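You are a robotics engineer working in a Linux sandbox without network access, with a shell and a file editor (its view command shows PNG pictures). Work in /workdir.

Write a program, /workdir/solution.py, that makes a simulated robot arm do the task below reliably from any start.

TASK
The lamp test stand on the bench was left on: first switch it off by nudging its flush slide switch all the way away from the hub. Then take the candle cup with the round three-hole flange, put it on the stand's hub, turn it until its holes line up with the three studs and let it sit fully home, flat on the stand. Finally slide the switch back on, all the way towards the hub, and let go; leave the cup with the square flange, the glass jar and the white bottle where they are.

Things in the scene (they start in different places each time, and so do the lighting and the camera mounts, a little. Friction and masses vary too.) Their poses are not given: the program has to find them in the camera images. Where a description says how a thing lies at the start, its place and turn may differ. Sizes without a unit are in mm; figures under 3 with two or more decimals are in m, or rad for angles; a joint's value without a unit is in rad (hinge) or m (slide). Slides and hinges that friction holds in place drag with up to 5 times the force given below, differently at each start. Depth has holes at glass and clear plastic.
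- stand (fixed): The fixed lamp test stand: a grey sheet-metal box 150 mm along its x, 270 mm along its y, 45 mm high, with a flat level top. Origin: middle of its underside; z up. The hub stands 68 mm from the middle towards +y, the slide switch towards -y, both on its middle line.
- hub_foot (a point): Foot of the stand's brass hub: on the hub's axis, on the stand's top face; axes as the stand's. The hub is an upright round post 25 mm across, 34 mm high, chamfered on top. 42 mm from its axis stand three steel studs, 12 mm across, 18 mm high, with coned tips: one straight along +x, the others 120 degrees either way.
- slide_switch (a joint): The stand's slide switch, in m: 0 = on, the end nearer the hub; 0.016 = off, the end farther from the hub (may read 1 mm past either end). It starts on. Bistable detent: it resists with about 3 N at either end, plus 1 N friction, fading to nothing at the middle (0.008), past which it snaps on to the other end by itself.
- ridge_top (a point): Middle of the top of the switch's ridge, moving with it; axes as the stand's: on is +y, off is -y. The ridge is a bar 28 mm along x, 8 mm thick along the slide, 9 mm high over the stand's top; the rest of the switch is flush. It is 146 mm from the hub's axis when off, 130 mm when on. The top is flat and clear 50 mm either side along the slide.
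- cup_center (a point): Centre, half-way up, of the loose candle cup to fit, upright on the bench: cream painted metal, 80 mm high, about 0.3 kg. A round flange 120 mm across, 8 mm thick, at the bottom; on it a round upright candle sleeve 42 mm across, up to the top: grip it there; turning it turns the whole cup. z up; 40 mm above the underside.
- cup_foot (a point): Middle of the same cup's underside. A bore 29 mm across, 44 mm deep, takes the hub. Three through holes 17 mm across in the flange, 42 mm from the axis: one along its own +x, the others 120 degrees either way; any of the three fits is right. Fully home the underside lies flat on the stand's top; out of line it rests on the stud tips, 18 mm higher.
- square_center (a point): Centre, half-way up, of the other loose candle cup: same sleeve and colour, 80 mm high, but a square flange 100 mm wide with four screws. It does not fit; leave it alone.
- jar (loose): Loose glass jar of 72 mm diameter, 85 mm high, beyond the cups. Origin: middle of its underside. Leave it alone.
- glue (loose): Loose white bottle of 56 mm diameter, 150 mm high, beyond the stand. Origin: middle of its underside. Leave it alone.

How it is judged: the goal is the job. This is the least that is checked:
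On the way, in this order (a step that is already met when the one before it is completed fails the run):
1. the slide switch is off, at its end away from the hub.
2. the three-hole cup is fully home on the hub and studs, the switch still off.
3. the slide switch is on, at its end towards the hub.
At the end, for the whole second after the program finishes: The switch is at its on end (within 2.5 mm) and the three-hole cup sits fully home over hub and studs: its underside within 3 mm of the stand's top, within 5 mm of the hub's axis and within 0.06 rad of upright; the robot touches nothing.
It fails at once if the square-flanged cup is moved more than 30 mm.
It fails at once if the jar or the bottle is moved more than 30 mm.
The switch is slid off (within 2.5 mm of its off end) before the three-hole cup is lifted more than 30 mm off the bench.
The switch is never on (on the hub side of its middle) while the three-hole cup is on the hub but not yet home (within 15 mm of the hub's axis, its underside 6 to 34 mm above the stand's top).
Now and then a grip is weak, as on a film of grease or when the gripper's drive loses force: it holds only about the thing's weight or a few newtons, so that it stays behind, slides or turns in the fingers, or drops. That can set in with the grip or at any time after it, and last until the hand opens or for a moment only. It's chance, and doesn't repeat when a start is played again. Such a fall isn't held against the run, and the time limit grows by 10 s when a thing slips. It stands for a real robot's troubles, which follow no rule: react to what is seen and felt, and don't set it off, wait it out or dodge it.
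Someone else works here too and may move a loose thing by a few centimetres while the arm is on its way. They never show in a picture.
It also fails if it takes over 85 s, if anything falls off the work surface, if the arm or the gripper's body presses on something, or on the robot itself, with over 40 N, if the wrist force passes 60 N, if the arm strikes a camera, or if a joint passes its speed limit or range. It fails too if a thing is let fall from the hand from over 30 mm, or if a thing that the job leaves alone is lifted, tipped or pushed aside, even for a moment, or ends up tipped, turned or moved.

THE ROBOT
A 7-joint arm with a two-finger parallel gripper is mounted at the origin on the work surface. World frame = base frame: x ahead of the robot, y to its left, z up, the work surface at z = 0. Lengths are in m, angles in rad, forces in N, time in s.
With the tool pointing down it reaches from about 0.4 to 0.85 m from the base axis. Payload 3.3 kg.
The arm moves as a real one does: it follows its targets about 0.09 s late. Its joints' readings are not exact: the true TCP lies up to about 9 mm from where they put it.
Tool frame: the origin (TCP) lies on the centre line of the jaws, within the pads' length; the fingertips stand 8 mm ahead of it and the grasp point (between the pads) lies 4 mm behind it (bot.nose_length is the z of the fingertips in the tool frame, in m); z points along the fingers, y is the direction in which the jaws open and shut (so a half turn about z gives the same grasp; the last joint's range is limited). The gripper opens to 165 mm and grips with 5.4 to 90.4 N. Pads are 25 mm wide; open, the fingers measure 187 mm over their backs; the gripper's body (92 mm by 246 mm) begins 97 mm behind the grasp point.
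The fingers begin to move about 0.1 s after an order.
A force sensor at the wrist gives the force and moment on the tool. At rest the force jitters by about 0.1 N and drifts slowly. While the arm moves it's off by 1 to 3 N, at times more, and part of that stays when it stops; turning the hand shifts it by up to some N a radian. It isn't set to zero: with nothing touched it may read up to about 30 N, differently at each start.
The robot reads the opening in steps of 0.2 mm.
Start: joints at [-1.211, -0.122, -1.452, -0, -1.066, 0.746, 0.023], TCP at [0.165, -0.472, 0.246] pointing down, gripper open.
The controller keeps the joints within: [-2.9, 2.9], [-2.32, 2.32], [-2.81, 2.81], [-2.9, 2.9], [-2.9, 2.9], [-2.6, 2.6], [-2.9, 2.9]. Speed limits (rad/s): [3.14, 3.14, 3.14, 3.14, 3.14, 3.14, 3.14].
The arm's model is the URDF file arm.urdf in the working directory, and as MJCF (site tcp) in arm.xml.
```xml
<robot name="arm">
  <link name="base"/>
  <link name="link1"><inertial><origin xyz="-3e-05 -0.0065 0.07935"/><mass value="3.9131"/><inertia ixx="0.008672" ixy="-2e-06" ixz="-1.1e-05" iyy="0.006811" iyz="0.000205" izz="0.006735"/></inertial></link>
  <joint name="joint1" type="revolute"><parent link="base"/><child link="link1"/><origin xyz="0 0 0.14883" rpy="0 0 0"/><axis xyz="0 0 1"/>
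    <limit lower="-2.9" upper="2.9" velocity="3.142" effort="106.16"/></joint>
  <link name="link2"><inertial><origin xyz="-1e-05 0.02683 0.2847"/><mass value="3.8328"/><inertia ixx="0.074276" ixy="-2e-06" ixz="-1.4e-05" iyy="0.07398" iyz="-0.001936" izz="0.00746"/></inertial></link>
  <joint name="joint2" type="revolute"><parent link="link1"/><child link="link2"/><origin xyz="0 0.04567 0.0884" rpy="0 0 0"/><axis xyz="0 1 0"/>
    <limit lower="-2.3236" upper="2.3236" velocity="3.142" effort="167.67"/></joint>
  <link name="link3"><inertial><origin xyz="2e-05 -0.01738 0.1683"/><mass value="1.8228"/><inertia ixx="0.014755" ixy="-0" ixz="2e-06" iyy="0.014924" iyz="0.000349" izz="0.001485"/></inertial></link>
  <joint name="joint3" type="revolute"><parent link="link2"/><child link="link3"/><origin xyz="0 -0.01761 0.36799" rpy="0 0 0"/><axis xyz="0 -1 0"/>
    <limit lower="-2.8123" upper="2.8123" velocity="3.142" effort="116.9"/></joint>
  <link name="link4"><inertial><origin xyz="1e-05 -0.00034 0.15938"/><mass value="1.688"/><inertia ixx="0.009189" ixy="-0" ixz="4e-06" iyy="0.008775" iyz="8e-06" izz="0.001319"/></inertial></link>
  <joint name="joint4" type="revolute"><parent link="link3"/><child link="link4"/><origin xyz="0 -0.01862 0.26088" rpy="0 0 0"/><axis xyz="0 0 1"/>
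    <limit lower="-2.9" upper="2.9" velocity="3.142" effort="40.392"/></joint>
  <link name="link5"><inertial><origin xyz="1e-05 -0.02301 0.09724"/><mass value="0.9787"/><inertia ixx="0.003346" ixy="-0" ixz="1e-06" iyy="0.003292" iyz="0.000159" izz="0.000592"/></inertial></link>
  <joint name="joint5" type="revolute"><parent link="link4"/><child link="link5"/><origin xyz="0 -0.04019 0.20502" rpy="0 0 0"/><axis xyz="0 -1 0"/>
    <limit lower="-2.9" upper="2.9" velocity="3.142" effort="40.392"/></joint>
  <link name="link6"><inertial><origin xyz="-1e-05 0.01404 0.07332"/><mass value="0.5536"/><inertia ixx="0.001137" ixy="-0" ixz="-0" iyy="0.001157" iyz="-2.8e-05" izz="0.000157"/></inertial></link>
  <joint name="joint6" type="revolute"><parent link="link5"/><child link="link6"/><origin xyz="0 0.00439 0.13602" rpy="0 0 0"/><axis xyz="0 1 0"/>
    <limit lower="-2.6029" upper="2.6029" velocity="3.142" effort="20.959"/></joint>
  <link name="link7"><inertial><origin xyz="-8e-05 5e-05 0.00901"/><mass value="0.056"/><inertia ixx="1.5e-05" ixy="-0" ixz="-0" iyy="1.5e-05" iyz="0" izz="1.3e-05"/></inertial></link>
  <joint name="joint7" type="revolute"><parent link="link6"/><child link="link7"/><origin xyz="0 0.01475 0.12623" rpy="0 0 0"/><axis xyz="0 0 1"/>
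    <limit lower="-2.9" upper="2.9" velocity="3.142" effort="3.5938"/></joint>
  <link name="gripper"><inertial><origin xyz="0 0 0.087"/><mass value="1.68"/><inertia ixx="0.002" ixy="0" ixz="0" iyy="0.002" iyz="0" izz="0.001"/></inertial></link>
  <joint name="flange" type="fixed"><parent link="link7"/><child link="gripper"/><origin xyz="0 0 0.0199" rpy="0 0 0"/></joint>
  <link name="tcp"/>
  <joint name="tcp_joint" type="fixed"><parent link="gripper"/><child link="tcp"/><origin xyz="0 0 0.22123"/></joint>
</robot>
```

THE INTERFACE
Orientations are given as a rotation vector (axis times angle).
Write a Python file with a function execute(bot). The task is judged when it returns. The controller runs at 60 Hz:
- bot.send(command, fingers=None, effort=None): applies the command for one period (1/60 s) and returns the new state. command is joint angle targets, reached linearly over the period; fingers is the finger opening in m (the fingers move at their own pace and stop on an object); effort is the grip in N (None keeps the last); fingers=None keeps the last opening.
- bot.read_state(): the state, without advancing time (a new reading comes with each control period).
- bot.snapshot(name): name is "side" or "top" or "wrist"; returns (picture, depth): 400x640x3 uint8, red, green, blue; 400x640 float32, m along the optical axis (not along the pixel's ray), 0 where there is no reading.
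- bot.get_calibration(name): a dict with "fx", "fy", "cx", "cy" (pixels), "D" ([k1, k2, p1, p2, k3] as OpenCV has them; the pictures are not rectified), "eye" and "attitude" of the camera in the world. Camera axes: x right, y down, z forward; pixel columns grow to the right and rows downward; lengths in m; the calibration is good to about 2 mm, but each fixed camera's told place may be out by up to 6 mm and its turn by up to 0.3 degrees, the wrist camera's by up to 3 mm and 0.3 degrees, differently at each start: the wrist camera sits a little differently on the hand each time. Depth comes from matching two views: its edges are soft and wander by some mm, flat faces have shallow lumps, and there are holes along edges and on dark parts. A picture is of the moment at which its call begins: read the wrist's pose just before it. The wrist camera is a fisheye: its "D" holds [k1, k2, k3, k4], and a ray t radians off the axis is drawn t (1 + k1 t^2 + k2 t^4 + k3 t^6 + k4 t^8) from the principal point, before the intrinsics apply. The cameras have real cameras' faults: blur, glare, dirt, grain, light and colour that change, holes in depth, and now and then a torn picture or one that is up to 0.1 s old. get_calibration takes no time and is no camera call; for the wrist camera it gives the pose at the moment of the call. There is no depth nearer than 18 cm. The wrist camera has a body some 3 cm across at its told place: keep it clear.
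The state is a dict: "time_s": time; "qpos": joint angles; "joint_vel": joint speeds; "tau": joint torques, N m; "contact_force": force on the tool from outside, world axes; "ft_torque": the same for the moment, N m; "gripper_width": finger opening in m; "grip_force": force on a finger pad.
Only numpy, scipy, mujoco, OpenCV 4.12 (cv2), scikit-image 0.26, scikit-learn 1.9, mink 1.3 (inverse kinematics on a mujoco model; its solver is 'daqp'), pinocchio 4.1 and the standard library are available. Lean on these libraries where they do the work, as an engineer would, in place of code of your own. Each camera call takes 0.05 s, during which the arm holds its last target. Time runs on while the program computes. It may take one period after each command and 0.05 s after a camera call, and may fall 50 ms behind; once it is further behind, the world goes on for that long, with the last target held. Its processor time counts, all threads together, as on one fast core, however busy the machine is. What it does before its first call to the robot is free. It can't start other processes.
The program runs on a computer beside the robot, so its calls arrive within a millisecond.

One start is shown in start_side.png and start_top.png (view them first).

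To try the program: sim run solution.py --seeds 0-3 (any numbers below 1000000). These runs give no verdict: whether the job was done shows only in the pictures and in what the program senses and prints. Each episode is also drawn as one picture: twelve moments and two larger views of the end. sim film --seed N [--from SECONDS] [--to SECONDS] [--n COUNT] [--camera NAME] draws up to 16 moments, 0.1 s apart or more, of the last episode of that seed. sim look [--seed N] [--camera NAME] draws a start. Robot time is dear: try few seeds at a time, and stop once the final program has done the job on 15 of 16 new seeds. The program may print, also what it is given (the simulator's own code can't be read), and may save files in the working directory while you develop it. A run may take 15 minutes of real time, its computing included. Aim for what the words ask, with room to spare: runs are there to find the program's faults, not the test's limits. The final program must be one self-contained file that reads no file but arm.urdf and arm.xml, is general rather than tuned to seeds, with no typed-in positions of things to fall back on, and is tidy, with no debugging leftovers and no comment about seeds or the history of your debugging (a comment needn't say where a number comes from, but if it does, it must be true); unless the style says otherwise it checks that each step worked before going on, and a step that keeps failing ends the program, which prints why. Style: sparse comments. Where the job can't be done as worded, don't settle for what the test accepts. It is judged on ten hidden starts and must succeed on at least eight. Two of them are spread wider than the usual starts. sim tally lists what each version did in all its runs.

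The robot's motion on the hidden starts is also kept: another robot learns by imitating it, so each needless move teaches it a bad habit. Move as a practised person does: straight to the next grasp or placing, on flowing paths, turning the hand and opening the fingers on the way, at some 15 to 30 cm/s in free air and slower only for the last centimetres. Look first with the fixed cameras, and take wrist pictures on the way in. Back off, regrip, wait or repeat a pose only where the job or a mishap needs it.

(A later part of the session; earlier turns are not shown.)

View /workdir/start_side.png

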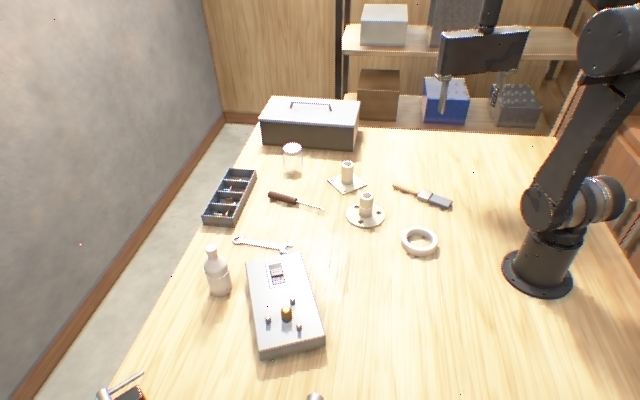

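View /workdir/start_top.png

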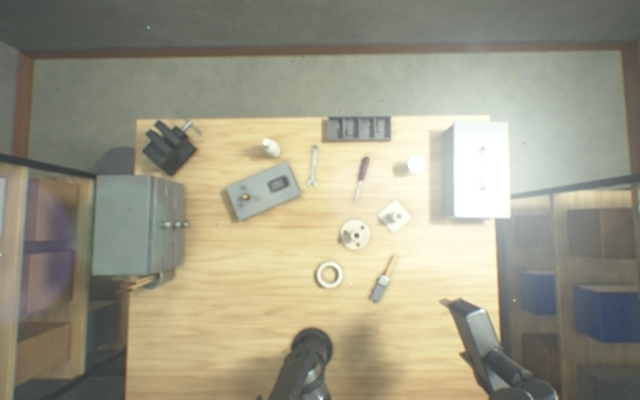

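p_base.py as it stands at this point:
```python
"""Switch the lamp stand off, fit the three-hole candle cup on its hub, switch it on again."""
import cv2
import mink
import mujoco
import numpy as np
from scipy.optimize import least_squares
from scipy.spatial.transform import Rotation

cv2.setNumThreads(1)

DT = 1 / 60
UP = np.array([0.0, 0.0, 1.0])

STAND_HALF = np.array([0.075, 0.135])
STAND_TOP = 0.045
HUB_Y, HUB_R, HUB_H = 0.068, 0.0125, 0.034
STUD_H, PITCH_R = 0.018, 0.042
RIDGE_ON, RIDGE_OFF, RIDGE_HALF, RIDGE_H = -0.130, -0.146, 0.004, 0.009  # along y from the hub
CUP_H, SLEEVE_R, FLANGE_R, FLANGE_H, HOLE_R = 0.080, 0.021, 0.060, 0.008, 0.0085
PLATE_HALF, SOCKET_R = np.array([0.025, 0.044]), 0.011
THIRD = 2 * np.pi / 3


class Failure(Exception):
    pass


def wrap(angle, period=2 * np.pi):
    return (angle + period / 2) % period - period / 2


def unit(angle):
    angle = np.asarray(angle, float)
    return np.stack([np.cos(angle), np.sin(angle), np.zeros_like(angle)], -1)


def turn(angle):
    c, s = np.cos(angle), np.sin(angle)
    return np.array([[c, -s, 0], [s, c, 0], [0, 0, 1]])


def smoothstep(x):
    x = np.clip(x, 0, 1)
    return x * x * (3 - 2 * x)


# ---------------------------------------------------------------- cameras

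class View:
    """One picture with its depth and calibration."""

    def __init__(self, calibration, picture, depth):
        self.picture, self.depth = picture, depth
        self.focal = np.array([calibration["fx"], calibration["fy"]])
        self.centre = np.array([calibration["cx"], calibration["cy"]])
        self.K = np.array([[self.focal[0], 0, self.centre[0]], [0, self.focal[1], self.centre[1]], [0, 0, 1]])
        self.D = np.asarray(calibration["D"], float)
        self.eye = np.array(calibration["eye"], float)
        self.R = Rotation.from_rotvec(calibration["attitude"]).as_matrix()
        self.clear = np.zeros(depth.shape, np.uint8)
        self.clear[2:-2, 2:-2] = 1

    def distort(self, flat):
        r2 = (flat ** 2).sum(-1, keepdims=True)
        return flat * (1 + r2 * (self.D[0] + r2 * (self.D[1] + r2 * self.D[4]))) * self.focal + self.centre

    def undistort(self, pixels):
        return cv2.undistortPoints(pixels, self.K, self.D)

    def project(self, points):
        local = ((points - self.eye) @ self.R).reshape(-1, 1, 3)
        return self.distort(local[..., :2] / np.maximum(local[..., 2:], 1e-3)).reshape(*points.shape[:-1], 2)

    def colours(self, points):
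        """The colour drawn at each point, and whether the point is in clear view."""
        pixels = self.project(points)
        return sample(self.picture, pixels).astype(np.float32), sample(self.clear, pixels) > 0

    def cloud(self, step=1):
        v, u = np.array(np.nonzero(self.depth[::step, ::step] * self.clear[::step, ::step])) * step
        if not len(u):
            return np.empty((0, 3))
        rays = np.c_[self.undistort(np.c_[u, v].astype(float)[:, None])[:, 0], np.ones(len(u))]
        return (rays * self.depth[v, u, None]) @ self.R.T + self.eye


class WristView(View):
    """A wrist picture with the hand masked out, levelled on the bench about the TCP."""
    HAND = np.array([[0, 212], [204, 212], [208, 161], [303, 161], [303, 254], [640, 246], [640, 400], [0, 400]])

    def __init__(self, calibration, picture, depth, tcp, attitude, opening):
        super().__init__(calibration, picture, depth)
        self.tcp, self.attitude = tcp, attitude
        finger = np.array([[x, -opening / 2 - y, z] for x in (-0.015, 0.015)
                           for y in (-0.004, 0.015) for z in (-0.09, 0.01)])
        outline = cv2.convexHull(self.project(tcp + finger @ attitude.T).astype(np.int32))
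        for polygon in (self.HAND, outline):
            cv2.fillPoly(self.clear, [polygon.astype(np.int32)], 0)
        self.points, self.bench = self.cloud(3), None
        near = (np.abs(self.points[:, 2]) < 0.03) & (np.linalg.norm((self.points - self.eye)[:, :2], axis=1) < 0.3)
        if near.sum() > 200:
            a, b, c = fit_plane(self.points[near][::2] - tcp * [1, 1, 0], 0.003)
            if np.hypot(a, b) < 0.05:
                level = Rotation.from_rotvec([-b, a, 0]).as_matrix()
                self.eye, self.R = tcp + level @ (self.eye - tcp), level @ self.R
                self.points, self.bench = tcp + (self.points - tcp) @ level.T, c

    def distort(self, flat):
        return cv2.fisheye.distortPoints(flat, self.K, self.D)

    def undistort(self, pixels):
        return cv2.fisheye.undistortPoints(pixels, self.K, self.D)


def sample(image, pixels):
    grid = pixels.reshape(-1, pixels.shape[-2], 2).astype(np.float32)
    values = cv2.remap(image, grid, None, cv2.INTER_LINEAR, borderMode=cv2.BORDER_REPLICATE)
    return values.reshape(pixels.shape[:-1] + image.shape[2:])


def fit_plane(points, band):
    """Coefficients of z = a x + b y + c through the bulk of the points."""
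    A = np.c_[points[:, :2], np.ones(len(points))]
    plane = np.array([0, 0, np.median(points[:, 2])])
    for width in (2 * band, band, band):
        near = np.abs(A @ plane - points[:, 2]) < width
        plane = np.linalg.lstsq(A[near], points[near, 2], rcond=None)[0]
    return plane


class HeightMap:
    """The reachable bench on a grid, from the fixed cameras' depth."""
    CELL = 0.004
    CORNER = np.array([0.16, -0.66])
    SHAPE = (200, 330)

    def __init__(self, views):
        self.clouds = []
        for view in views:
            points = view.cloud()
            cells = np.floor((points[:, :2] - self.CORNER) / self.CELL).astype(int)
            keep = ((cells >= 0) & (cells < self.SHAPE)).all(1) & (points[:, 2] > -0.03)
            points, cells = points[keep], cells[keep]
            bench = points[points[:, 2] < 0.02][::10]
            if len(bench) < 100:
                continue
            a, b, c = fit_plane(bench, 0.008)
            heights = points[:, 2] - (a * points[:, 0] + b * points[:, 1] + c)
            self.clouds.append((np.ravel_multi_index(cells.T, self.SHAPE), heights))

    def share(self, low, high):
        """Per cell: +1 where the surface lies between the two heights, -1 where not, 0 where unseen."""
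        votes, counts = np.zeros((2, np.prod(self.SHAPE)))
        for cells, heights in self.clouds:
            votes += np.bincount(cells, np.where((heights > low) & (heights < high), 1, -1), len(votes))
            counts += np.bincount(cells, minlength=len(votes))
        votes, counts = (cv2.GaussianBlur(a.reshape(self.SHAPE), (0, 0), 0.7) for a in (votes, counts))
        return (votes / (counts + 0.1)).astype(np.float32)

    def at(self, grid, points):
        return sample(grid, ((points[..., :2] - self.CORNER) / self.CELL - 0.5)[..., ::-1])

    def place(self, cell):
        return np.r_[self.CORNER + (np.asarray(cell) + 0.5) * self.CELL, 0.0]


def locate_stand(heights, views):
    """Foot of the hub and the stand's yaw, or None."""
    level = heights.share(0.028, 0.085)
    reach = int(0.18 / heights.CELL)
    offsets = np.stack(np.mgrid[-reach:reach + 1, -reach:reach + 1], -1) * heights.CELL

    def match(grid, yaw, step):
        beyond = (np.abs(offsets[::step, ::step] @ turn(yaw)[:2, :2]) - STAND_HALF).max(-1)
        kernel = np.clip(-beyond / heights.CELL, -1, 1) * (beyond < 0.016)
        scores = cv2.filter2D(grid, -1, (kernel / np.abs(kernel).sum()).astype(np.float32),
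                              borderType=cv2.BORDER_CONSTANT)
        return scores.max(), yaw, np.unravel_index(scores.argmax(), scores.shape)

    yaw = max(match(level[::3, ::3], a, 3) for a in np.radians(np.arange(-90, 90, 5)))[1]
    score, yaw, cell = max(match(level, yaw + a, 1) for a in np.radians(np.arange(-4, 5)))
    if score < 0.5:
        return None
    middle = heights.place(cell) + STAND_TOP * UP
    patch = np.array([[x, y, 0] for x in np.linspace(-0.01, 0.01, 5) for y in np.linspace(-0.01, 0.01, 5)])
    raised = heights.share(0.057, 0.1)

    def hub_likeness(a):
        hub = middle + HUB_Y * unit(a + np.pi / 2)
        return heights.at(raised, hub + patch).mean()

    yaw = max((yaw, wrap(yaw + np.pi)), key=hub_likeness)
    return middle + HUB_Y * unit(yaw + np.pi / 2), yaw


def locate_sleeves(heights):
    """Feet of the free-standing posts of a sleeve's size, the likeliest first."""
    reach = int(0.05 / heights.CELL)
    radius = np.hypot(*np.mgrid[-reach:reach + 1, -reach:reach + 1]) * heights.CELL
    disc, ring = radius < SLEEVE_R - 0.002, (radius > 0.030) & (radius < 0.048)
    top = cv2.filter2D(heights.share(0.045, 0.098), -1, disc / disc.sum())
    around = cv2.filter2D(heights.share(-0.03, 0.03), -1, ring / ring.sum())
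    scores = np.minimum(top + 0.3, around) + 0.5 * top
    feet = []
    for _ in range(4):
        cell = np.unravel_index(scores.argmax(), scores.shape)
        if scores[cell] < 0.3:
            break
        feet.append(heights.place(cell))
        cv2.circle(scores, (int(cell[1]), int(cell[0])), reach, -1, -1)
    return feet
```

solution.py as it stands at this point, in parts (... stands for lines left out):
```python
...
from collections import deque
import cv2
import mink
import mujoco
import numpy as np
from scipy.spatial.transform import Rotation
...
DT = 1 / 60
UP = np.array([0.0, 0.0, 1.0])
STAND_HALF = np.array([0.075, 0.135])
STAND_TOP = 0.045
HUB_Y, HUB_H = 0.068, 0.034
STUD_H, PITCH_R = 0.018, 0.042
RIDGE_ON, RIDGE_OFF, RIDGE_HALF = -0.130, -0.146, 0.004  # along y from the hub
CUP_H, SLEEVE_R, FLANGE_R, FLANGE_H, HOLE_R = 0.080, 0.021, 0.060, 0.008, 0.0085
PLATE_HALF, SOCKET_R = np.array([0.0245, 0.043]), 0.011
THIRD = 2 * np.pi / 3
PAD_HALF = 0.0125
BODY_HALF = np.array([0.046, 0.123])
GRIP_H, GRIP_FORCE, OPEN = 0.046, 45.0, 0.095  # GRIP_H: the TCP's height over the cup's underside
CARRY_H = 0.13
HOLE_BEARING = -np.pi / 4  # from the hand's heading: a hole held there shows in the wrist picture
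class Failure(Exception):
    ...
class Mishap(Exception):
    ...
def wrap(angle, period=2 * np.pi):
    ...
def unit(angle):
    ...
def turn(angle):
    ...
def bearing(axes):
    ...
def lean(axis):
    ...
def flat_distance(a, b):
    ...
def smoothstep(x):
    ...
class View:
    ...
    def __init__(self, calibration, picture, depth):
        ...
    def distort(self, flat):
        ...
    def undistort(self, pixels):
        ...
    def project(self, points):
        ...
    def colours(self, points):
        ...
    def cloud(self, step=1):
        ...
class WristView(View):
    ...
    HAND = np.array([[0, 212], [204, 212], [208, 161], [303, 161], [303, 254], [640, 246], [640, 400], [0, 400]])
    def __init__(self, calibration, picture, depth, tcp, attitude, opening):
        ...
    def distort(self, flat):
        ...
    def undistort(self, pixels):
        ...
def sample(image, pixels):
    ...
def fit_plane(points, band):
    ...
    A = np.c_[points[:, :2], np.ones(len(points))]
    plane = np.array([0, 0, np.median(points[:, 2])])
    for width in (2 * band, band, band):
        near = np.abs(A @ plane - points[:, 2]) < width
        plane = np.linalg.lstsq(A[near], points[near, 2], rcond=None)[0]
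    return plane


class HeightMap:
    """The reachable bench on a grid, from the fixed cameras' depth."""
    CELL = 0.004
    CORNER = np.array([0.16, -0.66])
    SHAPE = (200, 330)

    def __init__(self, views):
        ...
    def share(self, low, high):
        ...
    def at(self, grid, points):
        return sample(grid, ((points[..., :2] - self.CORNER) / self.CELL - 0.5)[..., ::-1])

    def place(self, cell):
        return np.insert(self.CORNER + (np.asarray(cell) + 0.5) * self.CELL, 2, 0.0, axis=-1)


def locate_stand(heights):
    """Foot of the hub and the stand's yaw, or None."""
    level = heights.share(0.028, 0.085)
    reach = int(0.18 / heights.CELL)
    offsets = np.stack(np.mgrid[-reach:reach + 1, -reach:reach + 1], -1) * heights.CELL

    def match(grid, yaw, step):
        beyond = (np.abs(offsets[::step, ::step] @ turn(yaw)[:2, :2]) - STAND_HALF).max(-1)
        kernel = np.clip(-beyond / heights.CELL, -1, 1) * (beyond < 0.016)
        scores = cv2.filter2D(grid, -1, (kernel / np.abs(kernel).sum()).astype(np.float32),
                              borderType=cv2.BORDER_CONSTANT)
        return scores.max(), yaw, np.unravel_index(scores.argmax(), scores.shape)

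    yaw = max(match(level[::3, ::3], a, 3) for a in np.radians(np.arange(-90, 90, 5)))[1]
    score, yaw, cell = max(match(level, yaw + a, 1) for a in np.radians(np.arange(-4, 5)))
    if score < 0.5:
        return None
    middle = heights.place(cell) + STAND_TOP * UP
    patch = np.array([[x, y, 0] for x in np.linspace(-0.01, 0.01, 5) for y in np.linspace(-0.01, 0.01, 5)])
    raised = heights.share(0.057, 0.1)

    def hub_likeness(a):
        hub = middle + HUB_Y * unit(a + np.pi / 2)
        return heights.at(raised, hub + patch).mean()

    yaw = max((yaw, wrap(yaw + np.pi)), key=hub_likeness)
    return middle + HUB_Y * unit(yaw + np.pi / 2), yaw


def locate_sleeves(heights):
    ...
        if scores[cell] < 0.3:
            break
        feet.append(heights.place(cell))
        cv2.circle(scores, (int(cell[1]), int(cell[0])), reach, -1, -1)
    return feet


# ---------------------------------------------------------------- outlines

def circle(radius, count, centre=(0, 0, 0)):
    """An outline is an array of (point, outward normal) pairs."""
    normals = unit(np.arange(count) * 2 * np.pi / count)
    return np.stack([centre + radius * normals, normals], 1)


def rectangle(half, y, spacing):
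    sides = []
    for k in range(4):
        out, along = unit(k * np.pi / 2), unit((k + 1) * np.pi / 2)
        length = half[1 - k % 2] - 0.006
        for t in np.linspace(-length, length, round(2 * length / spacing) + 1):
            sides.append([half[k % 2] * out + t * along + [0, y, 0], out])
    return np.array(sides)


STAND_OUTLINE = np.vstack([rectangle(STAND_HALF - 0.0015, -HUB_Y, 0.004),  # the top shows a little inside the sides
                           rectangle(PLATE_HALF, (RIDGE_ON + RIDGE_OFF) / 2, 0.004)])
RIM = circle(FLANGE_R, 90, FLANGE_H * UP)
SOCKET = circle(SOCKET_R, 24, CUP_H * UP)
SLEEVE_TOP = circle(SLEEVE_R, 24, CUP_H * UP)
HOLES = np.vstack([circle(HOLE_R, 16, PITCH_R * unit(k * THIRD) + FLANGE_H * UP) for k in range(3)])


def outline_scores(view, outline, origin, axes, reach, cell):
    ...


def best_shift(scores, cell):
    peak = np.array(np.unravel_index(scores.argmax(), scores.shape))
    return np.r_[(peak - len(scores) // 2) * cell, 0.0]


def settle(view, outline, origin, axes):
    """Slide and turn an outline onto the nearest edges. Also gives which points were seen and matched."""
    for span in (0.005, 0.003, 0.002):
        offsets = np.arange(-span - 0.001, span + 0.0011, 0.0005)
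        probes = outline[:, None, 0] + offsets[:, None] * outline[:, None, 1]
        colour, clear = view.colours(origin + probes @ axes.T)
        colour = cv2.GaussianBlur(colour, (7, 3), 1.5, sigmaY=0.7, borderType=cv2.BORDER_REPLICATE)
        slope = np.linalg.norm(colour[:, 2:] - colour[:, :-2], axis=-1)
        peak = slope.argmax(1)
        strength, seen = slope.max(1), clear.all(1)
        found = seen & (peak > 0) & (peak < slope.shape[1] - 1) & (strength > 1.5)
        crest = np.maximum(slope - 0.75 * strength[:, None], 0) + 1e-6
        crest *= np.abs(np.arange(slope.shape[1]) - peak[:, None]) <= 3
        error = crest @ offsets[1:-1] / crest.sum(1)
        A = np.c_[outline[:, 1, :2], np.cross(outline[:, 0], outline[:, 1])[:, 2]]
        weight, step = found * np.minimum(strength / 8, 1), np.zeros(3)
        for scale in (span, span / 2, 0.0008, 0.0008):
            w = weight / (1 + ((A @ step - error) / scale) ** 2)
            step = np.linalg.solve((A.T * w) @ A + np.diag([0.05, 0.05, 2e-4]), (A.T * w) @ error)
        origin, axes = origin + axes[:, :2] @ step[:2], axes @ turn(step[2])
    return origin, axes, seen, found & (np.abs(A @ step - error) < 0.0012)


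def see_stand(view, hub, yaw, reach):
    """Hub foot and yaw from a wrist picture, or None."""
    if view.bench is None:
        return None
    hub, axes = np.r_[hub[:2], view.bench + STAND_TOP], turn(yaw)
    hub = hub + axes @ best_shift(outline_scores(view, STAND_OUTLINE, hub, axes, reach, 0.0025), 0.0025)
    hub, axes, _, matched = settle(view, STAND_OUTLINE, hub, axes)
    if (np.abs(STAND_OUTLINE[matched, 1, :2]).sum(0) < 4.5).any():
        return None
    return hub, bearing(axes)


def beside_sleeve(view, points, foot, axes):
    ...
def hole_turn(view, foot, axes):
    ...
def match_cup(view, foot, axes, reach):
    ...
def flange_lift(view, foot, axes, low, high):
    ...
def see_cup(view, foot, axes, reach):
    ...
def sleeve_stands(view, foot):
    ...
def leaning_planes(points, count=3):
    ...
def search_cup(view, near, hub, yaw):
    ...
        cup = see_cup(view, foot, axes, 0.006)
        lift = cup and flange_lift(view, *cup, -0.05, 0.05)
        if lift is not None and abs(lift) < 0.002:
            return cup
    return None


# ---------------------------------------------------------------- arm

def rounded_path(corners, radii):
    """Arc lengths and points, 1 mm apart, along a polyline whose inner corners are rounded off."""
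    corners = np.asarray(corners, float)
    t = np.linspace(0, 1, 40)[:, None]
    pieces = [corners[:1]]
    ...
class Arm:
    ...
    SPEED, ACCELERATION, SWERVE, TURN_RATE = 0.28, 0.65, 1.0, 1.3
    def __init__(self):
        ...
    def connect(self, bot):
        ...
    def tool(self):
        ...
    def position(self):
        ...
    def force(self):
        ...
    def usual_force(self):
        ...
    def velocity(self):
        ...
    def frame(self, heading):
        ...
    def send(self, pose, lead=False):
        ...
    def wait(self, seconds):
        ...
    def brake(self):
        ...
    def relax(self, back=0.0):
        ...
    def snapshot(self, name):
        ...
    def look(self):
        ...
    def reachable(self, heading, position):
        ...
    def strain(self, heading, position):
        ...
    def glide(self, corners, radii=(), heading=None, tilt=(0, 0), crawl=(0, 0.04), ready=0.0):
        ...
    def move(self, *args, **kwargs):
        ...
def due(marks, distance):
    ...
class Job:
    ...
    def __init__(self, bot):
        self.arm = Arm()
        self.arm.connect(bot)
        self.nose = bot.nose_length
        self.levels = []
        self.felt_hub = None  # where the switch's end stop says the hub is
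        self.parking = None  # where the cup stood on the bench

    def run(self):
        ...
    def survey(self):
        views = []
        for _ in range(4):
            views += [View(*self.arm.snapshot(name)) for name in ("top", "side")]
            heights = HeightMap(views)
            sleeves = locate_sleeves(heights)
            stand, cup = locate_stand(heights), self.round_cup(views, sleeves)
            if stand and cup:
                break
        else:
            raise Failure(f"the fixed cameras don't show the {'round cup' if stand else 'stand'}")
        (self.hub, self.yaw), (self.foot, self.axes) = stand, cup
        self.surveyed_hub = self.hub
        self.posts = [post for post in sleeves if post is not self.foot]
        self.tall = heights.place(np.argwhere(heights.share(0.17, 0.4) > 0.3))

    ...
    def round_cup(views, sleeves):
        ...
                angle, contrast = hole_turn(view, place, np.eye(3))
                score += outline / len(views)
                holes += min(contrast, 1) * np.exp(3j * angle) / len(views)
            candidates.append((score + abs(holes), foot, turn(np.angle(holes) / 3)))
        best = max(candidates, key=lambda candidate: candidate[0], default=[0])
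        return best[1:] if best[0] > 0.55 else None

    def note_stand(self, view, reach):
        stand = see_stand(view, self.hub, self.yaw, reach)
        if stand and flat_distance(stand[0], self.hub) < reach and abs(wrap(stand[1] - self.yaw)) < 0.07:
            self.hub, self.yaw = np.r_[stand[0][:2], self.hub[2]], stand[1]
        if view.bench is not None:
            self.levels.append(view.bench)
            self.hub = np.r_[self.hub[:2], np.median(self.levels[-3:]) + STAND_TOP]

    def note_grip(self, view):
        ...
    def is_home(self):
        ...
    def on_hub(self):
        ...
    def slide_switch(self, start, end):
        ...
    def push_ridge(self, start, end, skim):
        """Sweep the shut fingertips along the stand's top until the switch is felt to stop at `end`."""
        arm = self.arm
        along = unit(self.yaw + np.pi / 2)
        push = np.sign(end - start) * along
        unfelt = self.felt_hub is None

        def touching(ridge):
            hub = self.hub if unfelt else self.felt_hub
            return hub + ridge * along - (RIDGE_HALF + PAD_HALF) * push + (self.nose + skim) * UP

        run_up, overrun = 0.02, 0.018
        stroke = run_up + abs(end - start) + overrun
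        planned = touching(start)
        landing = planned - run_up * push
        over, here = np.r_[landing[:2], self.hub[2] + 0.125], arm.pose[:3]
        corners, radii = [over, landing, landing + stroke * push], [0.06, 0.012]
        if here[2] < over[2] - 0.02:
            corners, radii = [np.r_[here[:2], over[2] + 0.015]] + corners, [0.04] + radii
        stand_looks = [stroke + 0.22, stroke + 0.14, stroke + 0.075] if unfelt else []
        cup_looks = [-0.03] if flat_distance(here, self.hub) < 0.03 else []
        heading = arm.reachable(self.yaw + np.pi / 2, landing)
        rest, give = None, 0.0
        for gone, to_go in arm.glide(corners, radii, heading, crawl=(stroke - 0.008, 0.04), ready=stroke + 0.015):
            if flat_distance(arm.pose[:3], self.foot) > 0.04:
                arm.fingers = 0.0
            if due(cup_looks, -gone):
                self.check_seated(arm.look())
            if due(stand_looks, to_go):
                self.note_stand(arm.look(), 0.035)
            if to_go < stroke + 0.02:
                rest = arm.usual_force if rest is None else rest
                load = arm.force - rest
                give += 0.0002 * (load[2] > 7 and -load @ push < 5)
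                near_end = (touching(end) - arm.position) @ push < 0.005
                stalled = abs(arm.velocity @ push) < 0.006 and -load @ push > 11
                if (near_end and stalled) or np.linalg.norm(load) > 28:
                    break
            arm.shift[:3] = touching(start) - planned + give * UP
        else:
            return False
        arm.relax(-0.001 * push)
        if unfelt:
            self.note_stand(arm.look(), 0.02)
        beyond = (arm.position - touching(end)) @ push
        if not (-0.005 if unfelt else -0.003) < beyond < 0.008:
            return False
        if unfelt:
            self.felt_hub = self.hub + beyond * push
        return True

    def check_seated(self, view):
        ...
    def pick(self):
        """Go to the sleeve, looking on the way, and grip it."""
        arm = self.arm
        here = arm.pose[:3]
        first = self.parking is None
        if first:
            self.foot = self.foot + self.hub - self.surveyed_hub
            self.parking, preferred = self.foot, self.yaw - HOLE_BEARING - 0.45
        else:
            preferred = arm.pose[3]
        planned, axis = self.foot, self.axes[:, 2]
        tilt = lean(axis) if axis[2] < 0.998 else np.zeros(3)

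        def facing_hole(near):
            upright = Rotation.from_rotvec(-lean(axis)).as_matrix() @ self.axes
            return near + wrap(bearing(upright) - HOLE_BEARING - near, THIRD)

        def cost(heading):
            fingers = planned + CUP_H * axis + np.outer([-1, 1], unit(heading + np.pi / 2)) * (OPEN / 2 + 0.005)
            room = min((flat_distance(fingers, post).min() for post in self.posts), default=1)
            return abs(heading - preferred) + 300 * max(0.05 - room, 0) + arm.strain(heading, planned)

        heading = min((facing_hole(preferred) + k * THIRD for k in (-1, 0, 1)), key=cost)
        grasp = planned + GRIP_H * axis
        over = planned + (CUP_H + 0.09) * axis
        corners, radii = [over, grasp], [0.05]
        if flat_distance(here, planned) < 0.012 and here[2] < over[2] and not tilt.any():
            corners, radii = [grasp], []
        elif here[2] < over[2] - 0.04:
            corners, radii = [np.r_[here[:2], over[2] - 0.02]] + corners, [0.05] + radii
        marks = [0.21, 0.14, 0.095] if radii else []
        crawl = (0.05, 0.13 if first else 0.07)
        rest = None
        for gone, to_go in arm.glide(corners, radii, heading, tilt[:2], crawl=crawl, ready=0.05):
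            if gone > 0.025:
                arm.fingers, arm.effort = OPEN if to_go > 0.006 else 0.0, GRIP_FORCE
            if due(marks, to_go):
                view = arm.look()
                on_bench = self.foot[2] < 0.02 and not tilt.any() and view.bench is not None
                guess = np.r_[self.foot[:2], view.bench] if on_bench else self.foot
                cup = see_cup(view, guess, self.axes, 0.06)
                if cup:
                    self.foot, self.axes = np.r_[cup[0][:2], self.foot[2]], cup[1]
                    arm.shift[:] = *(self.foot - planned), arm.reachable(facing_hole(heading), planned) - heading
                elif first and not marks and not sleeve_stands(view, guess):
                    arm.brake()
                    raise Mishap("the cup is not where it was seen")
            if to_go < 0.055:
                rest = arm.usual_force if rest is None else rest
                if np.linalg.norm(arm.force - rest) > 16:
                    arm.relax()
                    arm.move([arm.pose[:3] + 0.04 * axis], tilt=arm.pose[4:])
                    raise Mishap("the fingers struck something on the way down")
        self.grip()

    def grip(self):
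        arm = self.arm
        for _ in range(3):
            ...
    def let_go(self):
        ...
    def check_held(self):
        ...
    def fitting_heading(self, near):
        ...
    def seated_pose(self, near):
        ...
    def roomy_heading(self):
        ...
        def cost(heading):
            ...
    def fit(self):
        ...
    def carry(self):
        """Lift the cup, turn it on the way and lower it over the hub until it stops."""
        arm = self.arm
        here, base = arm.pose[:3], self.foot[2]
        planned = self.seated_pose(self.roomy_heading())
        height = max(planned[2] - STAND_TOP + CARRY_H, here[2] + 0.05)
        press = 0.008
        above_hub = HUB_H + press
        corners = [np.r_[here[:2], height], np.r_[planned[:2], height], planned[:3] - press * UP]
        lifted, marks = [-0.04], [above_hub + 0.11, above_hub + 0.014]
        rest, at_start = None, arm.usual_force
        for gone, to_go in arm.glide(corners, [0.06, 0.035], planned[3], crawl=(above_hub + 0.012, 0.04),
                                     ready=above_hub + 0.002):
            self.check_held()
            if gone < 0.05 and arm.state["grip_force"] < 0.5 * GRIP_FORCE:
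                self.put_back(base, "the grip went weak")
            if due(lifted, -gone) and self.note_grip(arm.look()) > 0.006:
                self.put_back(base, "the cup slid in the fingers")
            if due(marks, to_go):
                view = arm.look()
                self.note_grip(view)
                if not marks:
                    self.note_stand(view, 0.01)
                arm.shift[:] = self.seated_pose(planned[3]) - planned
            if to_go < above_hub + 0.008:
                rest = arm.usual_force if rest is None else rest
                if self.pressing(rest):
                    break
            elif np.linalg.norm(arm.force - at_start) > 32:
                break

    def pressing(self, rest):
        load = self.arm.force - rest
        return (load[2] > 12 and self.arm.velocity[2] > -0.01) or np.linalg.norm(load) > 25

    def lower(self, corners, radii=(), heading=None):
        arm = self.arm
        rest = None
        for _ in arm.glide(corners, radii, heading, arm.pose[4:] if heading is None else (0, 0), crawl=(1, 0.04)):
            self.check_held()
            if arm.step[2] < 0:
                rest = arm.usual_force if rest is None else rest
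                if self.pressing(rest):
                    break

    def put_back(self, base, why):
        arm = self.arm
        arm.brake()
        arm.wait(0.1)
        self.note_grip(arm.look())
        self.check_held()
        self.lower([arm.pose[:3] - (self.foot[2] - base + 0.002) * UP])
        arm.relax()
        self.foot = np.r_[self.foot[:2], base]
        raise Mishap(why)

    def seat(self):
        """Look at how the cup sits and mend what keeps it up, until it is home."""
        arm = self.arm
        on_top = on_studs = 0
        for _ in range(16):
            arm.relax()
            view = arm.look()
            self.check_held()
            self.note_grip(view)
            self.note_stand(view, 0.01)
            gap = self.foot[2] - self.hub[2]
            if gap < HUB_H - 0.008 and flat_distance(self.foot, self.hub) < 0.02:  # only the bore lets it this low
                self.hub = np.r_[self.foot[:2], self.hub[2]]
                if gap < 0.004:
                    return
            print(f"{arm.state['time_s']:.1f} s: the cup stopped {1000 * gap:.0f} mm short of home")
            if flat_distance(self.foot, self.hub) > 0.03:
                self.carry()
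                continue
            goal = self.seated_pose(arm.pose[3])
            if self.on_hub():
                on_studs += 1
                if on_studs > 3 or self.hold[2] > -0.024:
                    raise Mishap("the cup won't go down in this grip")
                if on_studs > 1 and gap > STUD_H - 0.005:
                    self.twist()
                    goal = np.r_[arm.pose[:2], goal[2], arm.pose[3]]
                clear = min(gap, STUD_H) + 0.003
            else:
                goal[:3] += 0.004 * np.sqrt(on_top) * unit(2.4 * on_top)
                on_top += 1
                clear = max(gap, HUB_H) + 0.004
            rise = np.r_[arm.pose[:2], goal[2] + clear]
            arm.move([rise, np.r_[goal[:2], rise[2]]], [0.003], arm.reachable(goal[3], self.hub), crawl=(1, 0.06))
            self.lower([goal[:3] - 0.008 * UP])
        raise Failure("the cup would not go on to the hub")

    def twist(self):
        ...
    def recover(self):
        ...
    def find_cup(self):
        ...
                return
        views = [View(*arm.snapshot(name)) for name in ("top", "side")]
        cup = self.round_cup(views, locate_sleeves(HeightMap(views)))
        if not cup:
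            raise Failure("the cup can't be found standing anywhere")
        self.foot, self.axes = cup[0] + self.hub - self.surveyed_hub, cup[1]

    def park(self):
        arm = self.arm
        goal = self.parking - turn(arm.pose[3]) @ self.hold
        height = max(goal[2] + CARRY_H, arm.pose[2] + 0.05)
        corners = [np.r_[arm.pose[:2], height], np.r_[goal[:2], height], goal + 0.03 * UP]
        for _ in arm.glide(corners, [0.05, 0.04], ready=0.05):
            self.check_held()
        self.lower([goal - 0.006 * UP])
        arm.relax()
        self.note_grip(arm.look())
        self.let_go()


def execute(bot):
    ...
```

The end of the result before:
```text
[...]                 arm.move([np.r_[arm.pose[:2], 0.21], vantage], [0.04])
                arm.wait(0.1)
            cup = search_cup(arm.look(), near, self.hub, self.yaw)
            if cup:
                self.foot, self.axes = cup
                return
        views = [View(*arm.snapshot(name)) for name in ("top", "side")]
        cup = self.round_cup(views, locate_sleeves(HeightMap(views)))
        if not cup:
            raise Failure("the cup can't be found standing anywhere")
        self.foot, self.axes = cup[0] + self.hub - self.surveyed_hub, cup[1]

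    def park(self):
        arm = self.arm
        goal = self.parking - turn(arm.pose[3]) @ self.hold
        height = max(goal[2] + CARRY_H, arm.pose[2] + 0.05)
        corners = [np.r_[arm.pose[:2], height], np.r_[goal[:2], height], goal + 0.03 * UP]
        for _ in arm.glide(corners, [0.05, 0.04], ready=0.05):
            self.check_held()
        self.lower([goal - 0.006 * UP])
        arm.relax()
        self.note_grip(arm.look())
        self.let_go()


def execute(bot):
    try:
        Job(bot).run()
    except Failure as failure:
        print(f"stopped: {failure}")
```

```bash
cd /workdir; python - <<'E'
s=open('solution.py').read()
def R(a,b):
    global s
    assert s.count(a)==1,a
    s=s.replace(a,b)
R("def locate_stand(heights):","def locate_stand(heights, views):")
R("locate_stand(heights), self","locate_stand(heights, views), self")
R('''        return heights.at(raised, hub + patch).mean()
''','''        plate = max(outline_scores(view, PLATE, hub, turn(a), 0.014, 0.002).max() for view in views)
        return heights.at(raised, hub + patch).mean() + 2 * plate
''')
R('''STAND_OUTLINE = np.vstack([rectangle(STAND_HALF - 0.0015, -HUB_Y, 0.004),  # the top shows a little inside the sides
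                           rectangle(PLATE_HALF, (RIDGE_ON + RIDGE_OFF) / 2, 0.004)])
''','''PLATE = rectangle(PLATE_HALF, (RIDGE_ON + RIDGE_OFF) / 2)
STAND_OUTLINE = np.vstack([rectangle(STAND_HALF - 0.0015, -HUB_Y), PLATE])  # the top shows a little inside the sides
''')
R("def rectangle(half, y, spacing):","def rectangle(half, y, spacing=0.004):")
R("def settle(view, outline, origin, axes):","def settle(view, outline, origin, axes, keep_turn=False):")
R("np.diag([0.05, 0.05, 2e-4])","np.diag([0.05, 0.05, 1e3 if keep_turn else 2e-4])")
R("def see_stand(view, hub, yaw, reach):","def see_stand(view, hub, yaw, reach, keep_yaw):")
R("settle(view, STAND_OUTLINE, hub, axes)","settle(view, STAND_OUTLINE, hub, axes, keep_yaw)")
R('''    def note_stand(self, view, reach):
        stand = see_stand(view, self.hub, self.yaw, reach)''','''    def note_stand(self, view, reach, keep_yaw=False):
        stand = see_stand(view, self.hub, self.yaw, reach, keep_yaw)''')
s=s.replace("self.note_stand(view, 0.01)","self.note_stand(view, 0.01, keep_yaw=True)")
R('''        else:
            return False
        arm.relax(''','''        arm.relax(''')
R("self.hub[2] + 0.125], arm.pose[:3]","self.hub[2] + 0.118], arm.pose[:3]")
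R("over[2] + 0.015]] + corners","over[2] + 0.01]] + corners")
R("stroke + 0.075] if","stroke + 0.07] if")
R('''        self.grip()

''','''        self.grip()
        if first:
            self.parking = self.foot

''')
R('''    def lower(self, corners, radii=(), heading=None):
        arm = self.arm
        rest = None
        for _ in arm.glide(corners, radii, heading, arm.pose[4:] if heading is None else (0, 0), crawl=(1, 0.04)):
            self.check_held()
            if arm.step[2] < 0:
                rest = arm.usual_force if rest is None else rest
                if self.pressing(rest):
                    break
''','''    def lower(self, goal):
        arm = self.arm
        rest = arm.usual_force
        for _ in arm.glide([goal], tilt=arm.pose[4:], crawl=(1, 0.04)):
            self.check_held()
            if self.pressing(rest):
                break
''')
R("self.lower([arm.pose[:3] - (self.foot[2] - base + 0.002) * UP])","self.lower(arm.pose[:3] - (max(self.foot[2] - base, 0) + 0.002) * UP)")
R("self.lower([goal[:3] - 0.008 * UP])","self.lower(goal[:3] - 0.008 * UP)")
R("self.lower([goal - 0.006 * UP])","self.lower(goal - 0.006 * UP)")
R('''        self.levels = []
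''','''        self.hub = self.yaw = self.surveyed_hub = None  # the stand
        self.foot = self.axes = None  # the round cup
        self.hold = self.hold_turn = None  # the cup's foot and turn in the hand
        self.posts, self.tall, self.levels = [], None, []
''')
R('''    def park(self):
''','''    def park(self):
        """Set the cup down where it first stood."""
''')
R('''    def put_back(self, base, why):
''','''    def put_back(self, base, why):
        """Set a badly held cup down again at the height it was lifted from."""
''')
# place the fixed-camera search after the outline tools it uses
a=s.index("class HeightMap"); b=s.index("# ---------------------------------------------------------------- outlines")
blk=s[a:b]; s=s[:a]+s[b:]
s=s.replace("# ---------------------------------------------------------------- arm","# ---------------------------------------------------------------- first look\n\n"+blk+"# ---------------------------------------------------------------- arm")
open('solution.py','w').write(s)
E
awk 'length>120' solution.py; python - <<'E'
import pickle,glob,sys; sys.path.insert(0,'/workdir')
from solution import *
for f in sorted(glob.glob('/workdir/d/g*.pk')):
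    o=pickle.load(open(f,'rb')); vs=[View(*o[n][2]) for n in('top','side')]; h=HeightMap(vs)
    a=locate_stand(h,vs); b=[locate_stand(HeightMap([v]),[v]) for v in vs]; print(a,[x and round(x[1]-a[1],2) for x in b],[ (c:=Job.round_cup(w,locate_sleeves(HeightMap(w)))) and c[0][:2].round(3) for w in (vs,vs[:1],vs[1:])])
E
sim run solution.py --seeds 100-107
```

```text
(array([0.48525656, 0.27383436, 0.045     ]), np.float64(0.06981317007977318)) [np.float64(0.0), np.float64(0.0)] [array([ 0.53 , -0.106]), array([ 0.53, -0.11]), array([ 0.534, -0.106])]
(array([0.55473804, 0.30362893, 0.045     ]), np.float64(-0.4363323129985824)) [np.float64(0.02), np.float64(0.0)] [array([ 0.478, -0.118]), array([ 0.478, -0.118]), array([ 0.474, -0.114])]
(array([0.48236902, 0.12148347, 0.045     ]), np.float64(-0.3665191429188092)) [np.float64(0.0), np.float64(0.0)] [array([ 0.598, -0.386]), array([ 0.594, -0.386]), array([ 0.598, -0.382])]
(array([0.59543028, 0.26859433, 0.045     ]), np.float64(0.4014257279586958)) [np.float64(0.0), np.float64(0.0)] [array([ 0.586, -0.314]), array([ 0.582, -0.31 ]), array([ 0.586, -0.318])]
(array([0.56747325, 0.1530485 , 0.045     ]), np.float64(-0.3839724354387525)) [np.float64(0.0), np.float64(0.0)] [array([ 0.55 , -0.206]), array([ 0.55 , -0.206]), array([ 0.55 , -0.206])]
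(array([0.65097501, 0.26075065, 0.045     ]), np.float64(-0.19198621771937624)) [np.float64(0.0), np.float64(0.0)] [array([ 0.562, -0.218]), array([ 0.562, -0.214]), array([ 0.566, -0.218])]
seed 100: ran (16.53 s, 0.13 s of it while the program computed)
  peaks (forces smoothed over 0.04 s; joint_speed as a share of its limit): {'wrist_N': 21.05, 'joint_speed': 0.39}
seed 101: ran (16.31 s, 0.24 s of it while the program computed)
  peaks (forces smoothed over 0.04 s; joint_speed as a share of its limit): {'wrist_N': 22.02, 'joint_speed': 0.43}
seed 102: ran (18.2 s, 0.18 s of it while the program computed)
  peaks (forces smoothed over 0.04 s; joint_speed as a share of its limit): {'wrist_N': 22.53, 'joint_speed': 0.42}; upsets: ['candle_cup was moved 26 mm at 6.5 s']
seed 103: ran (16.71 s, 0.14 s of it while the program computed)
  peaks (forces smoothed over 0.04 s; joint_speed as a share of its limit): {'wrist_N': 13.29, 'joint_speed': 0.43}; upsets: ['candle_cup was moved 18 mm at 5.6 s']
seed 104: ran (16.13 s, 0.17 s of it while the program computed)
  peaks (forces smoothed over 0.04 s; joint_speed as a share of its limit): {'wrist_N': 24.08, 'joint_speed': 0.38}
seed 105: ran (16.11 s, 0.16 s of it while the program computed)
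  peaks (forces smoothed over 0.04 s; joint_speed as a share of its limit): {'wrist_N': 21.09, 'joint_speed': 0.46}; upsets: ['candle_cup was moved 29 mm at 2.2 s']
seed 106: ran (21.97 s, 0.16 s of it while the program computed)
  peaks (forces smoothed over 0.04 s; joint_speed as a share of its limit): {'wrist_N': 21.78, 'joint_speed': 0.39}
  printed:
    11.9 s: the cup stopped 34 mm short of home
    12.6 s: the cup stopped 33 mm short of home
    13.4 s: the cup stopped 33 mm short of home
    14.3 s: the cup stopped 33 mm short of home
    15.2 s: the cup stopped 33 mm short of home
seed 107: ran (15.55 s, 0.15 s of it while the program computed)
  peaks (forces smoothed over 0.04 s; joint_speed as a share of its limit): {'wrist_N': 13.91, 'joint_speed': 0.42}
seed 100 drawn, picture: /workdir/pics/film_41_100.png
seed 101 drawn, picture: /workdir/pics/film_41_101.png
seed 102 drawn, picture: /workdir/pics/film_41_102.png
seed 103 drawn, picture: /workdir/pics/film_41_103.png
seed 104 drawn, picture: /workdir/pics/film_41_104.png
seed 105 drawn, picture: /workdir/pics/film_41_105.png
seed 106 drawn, picture: /workdir/pics/film_41_106.png
seed 107 drawn, picture: /workdir/pics/film_41_107.png
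8 run
```

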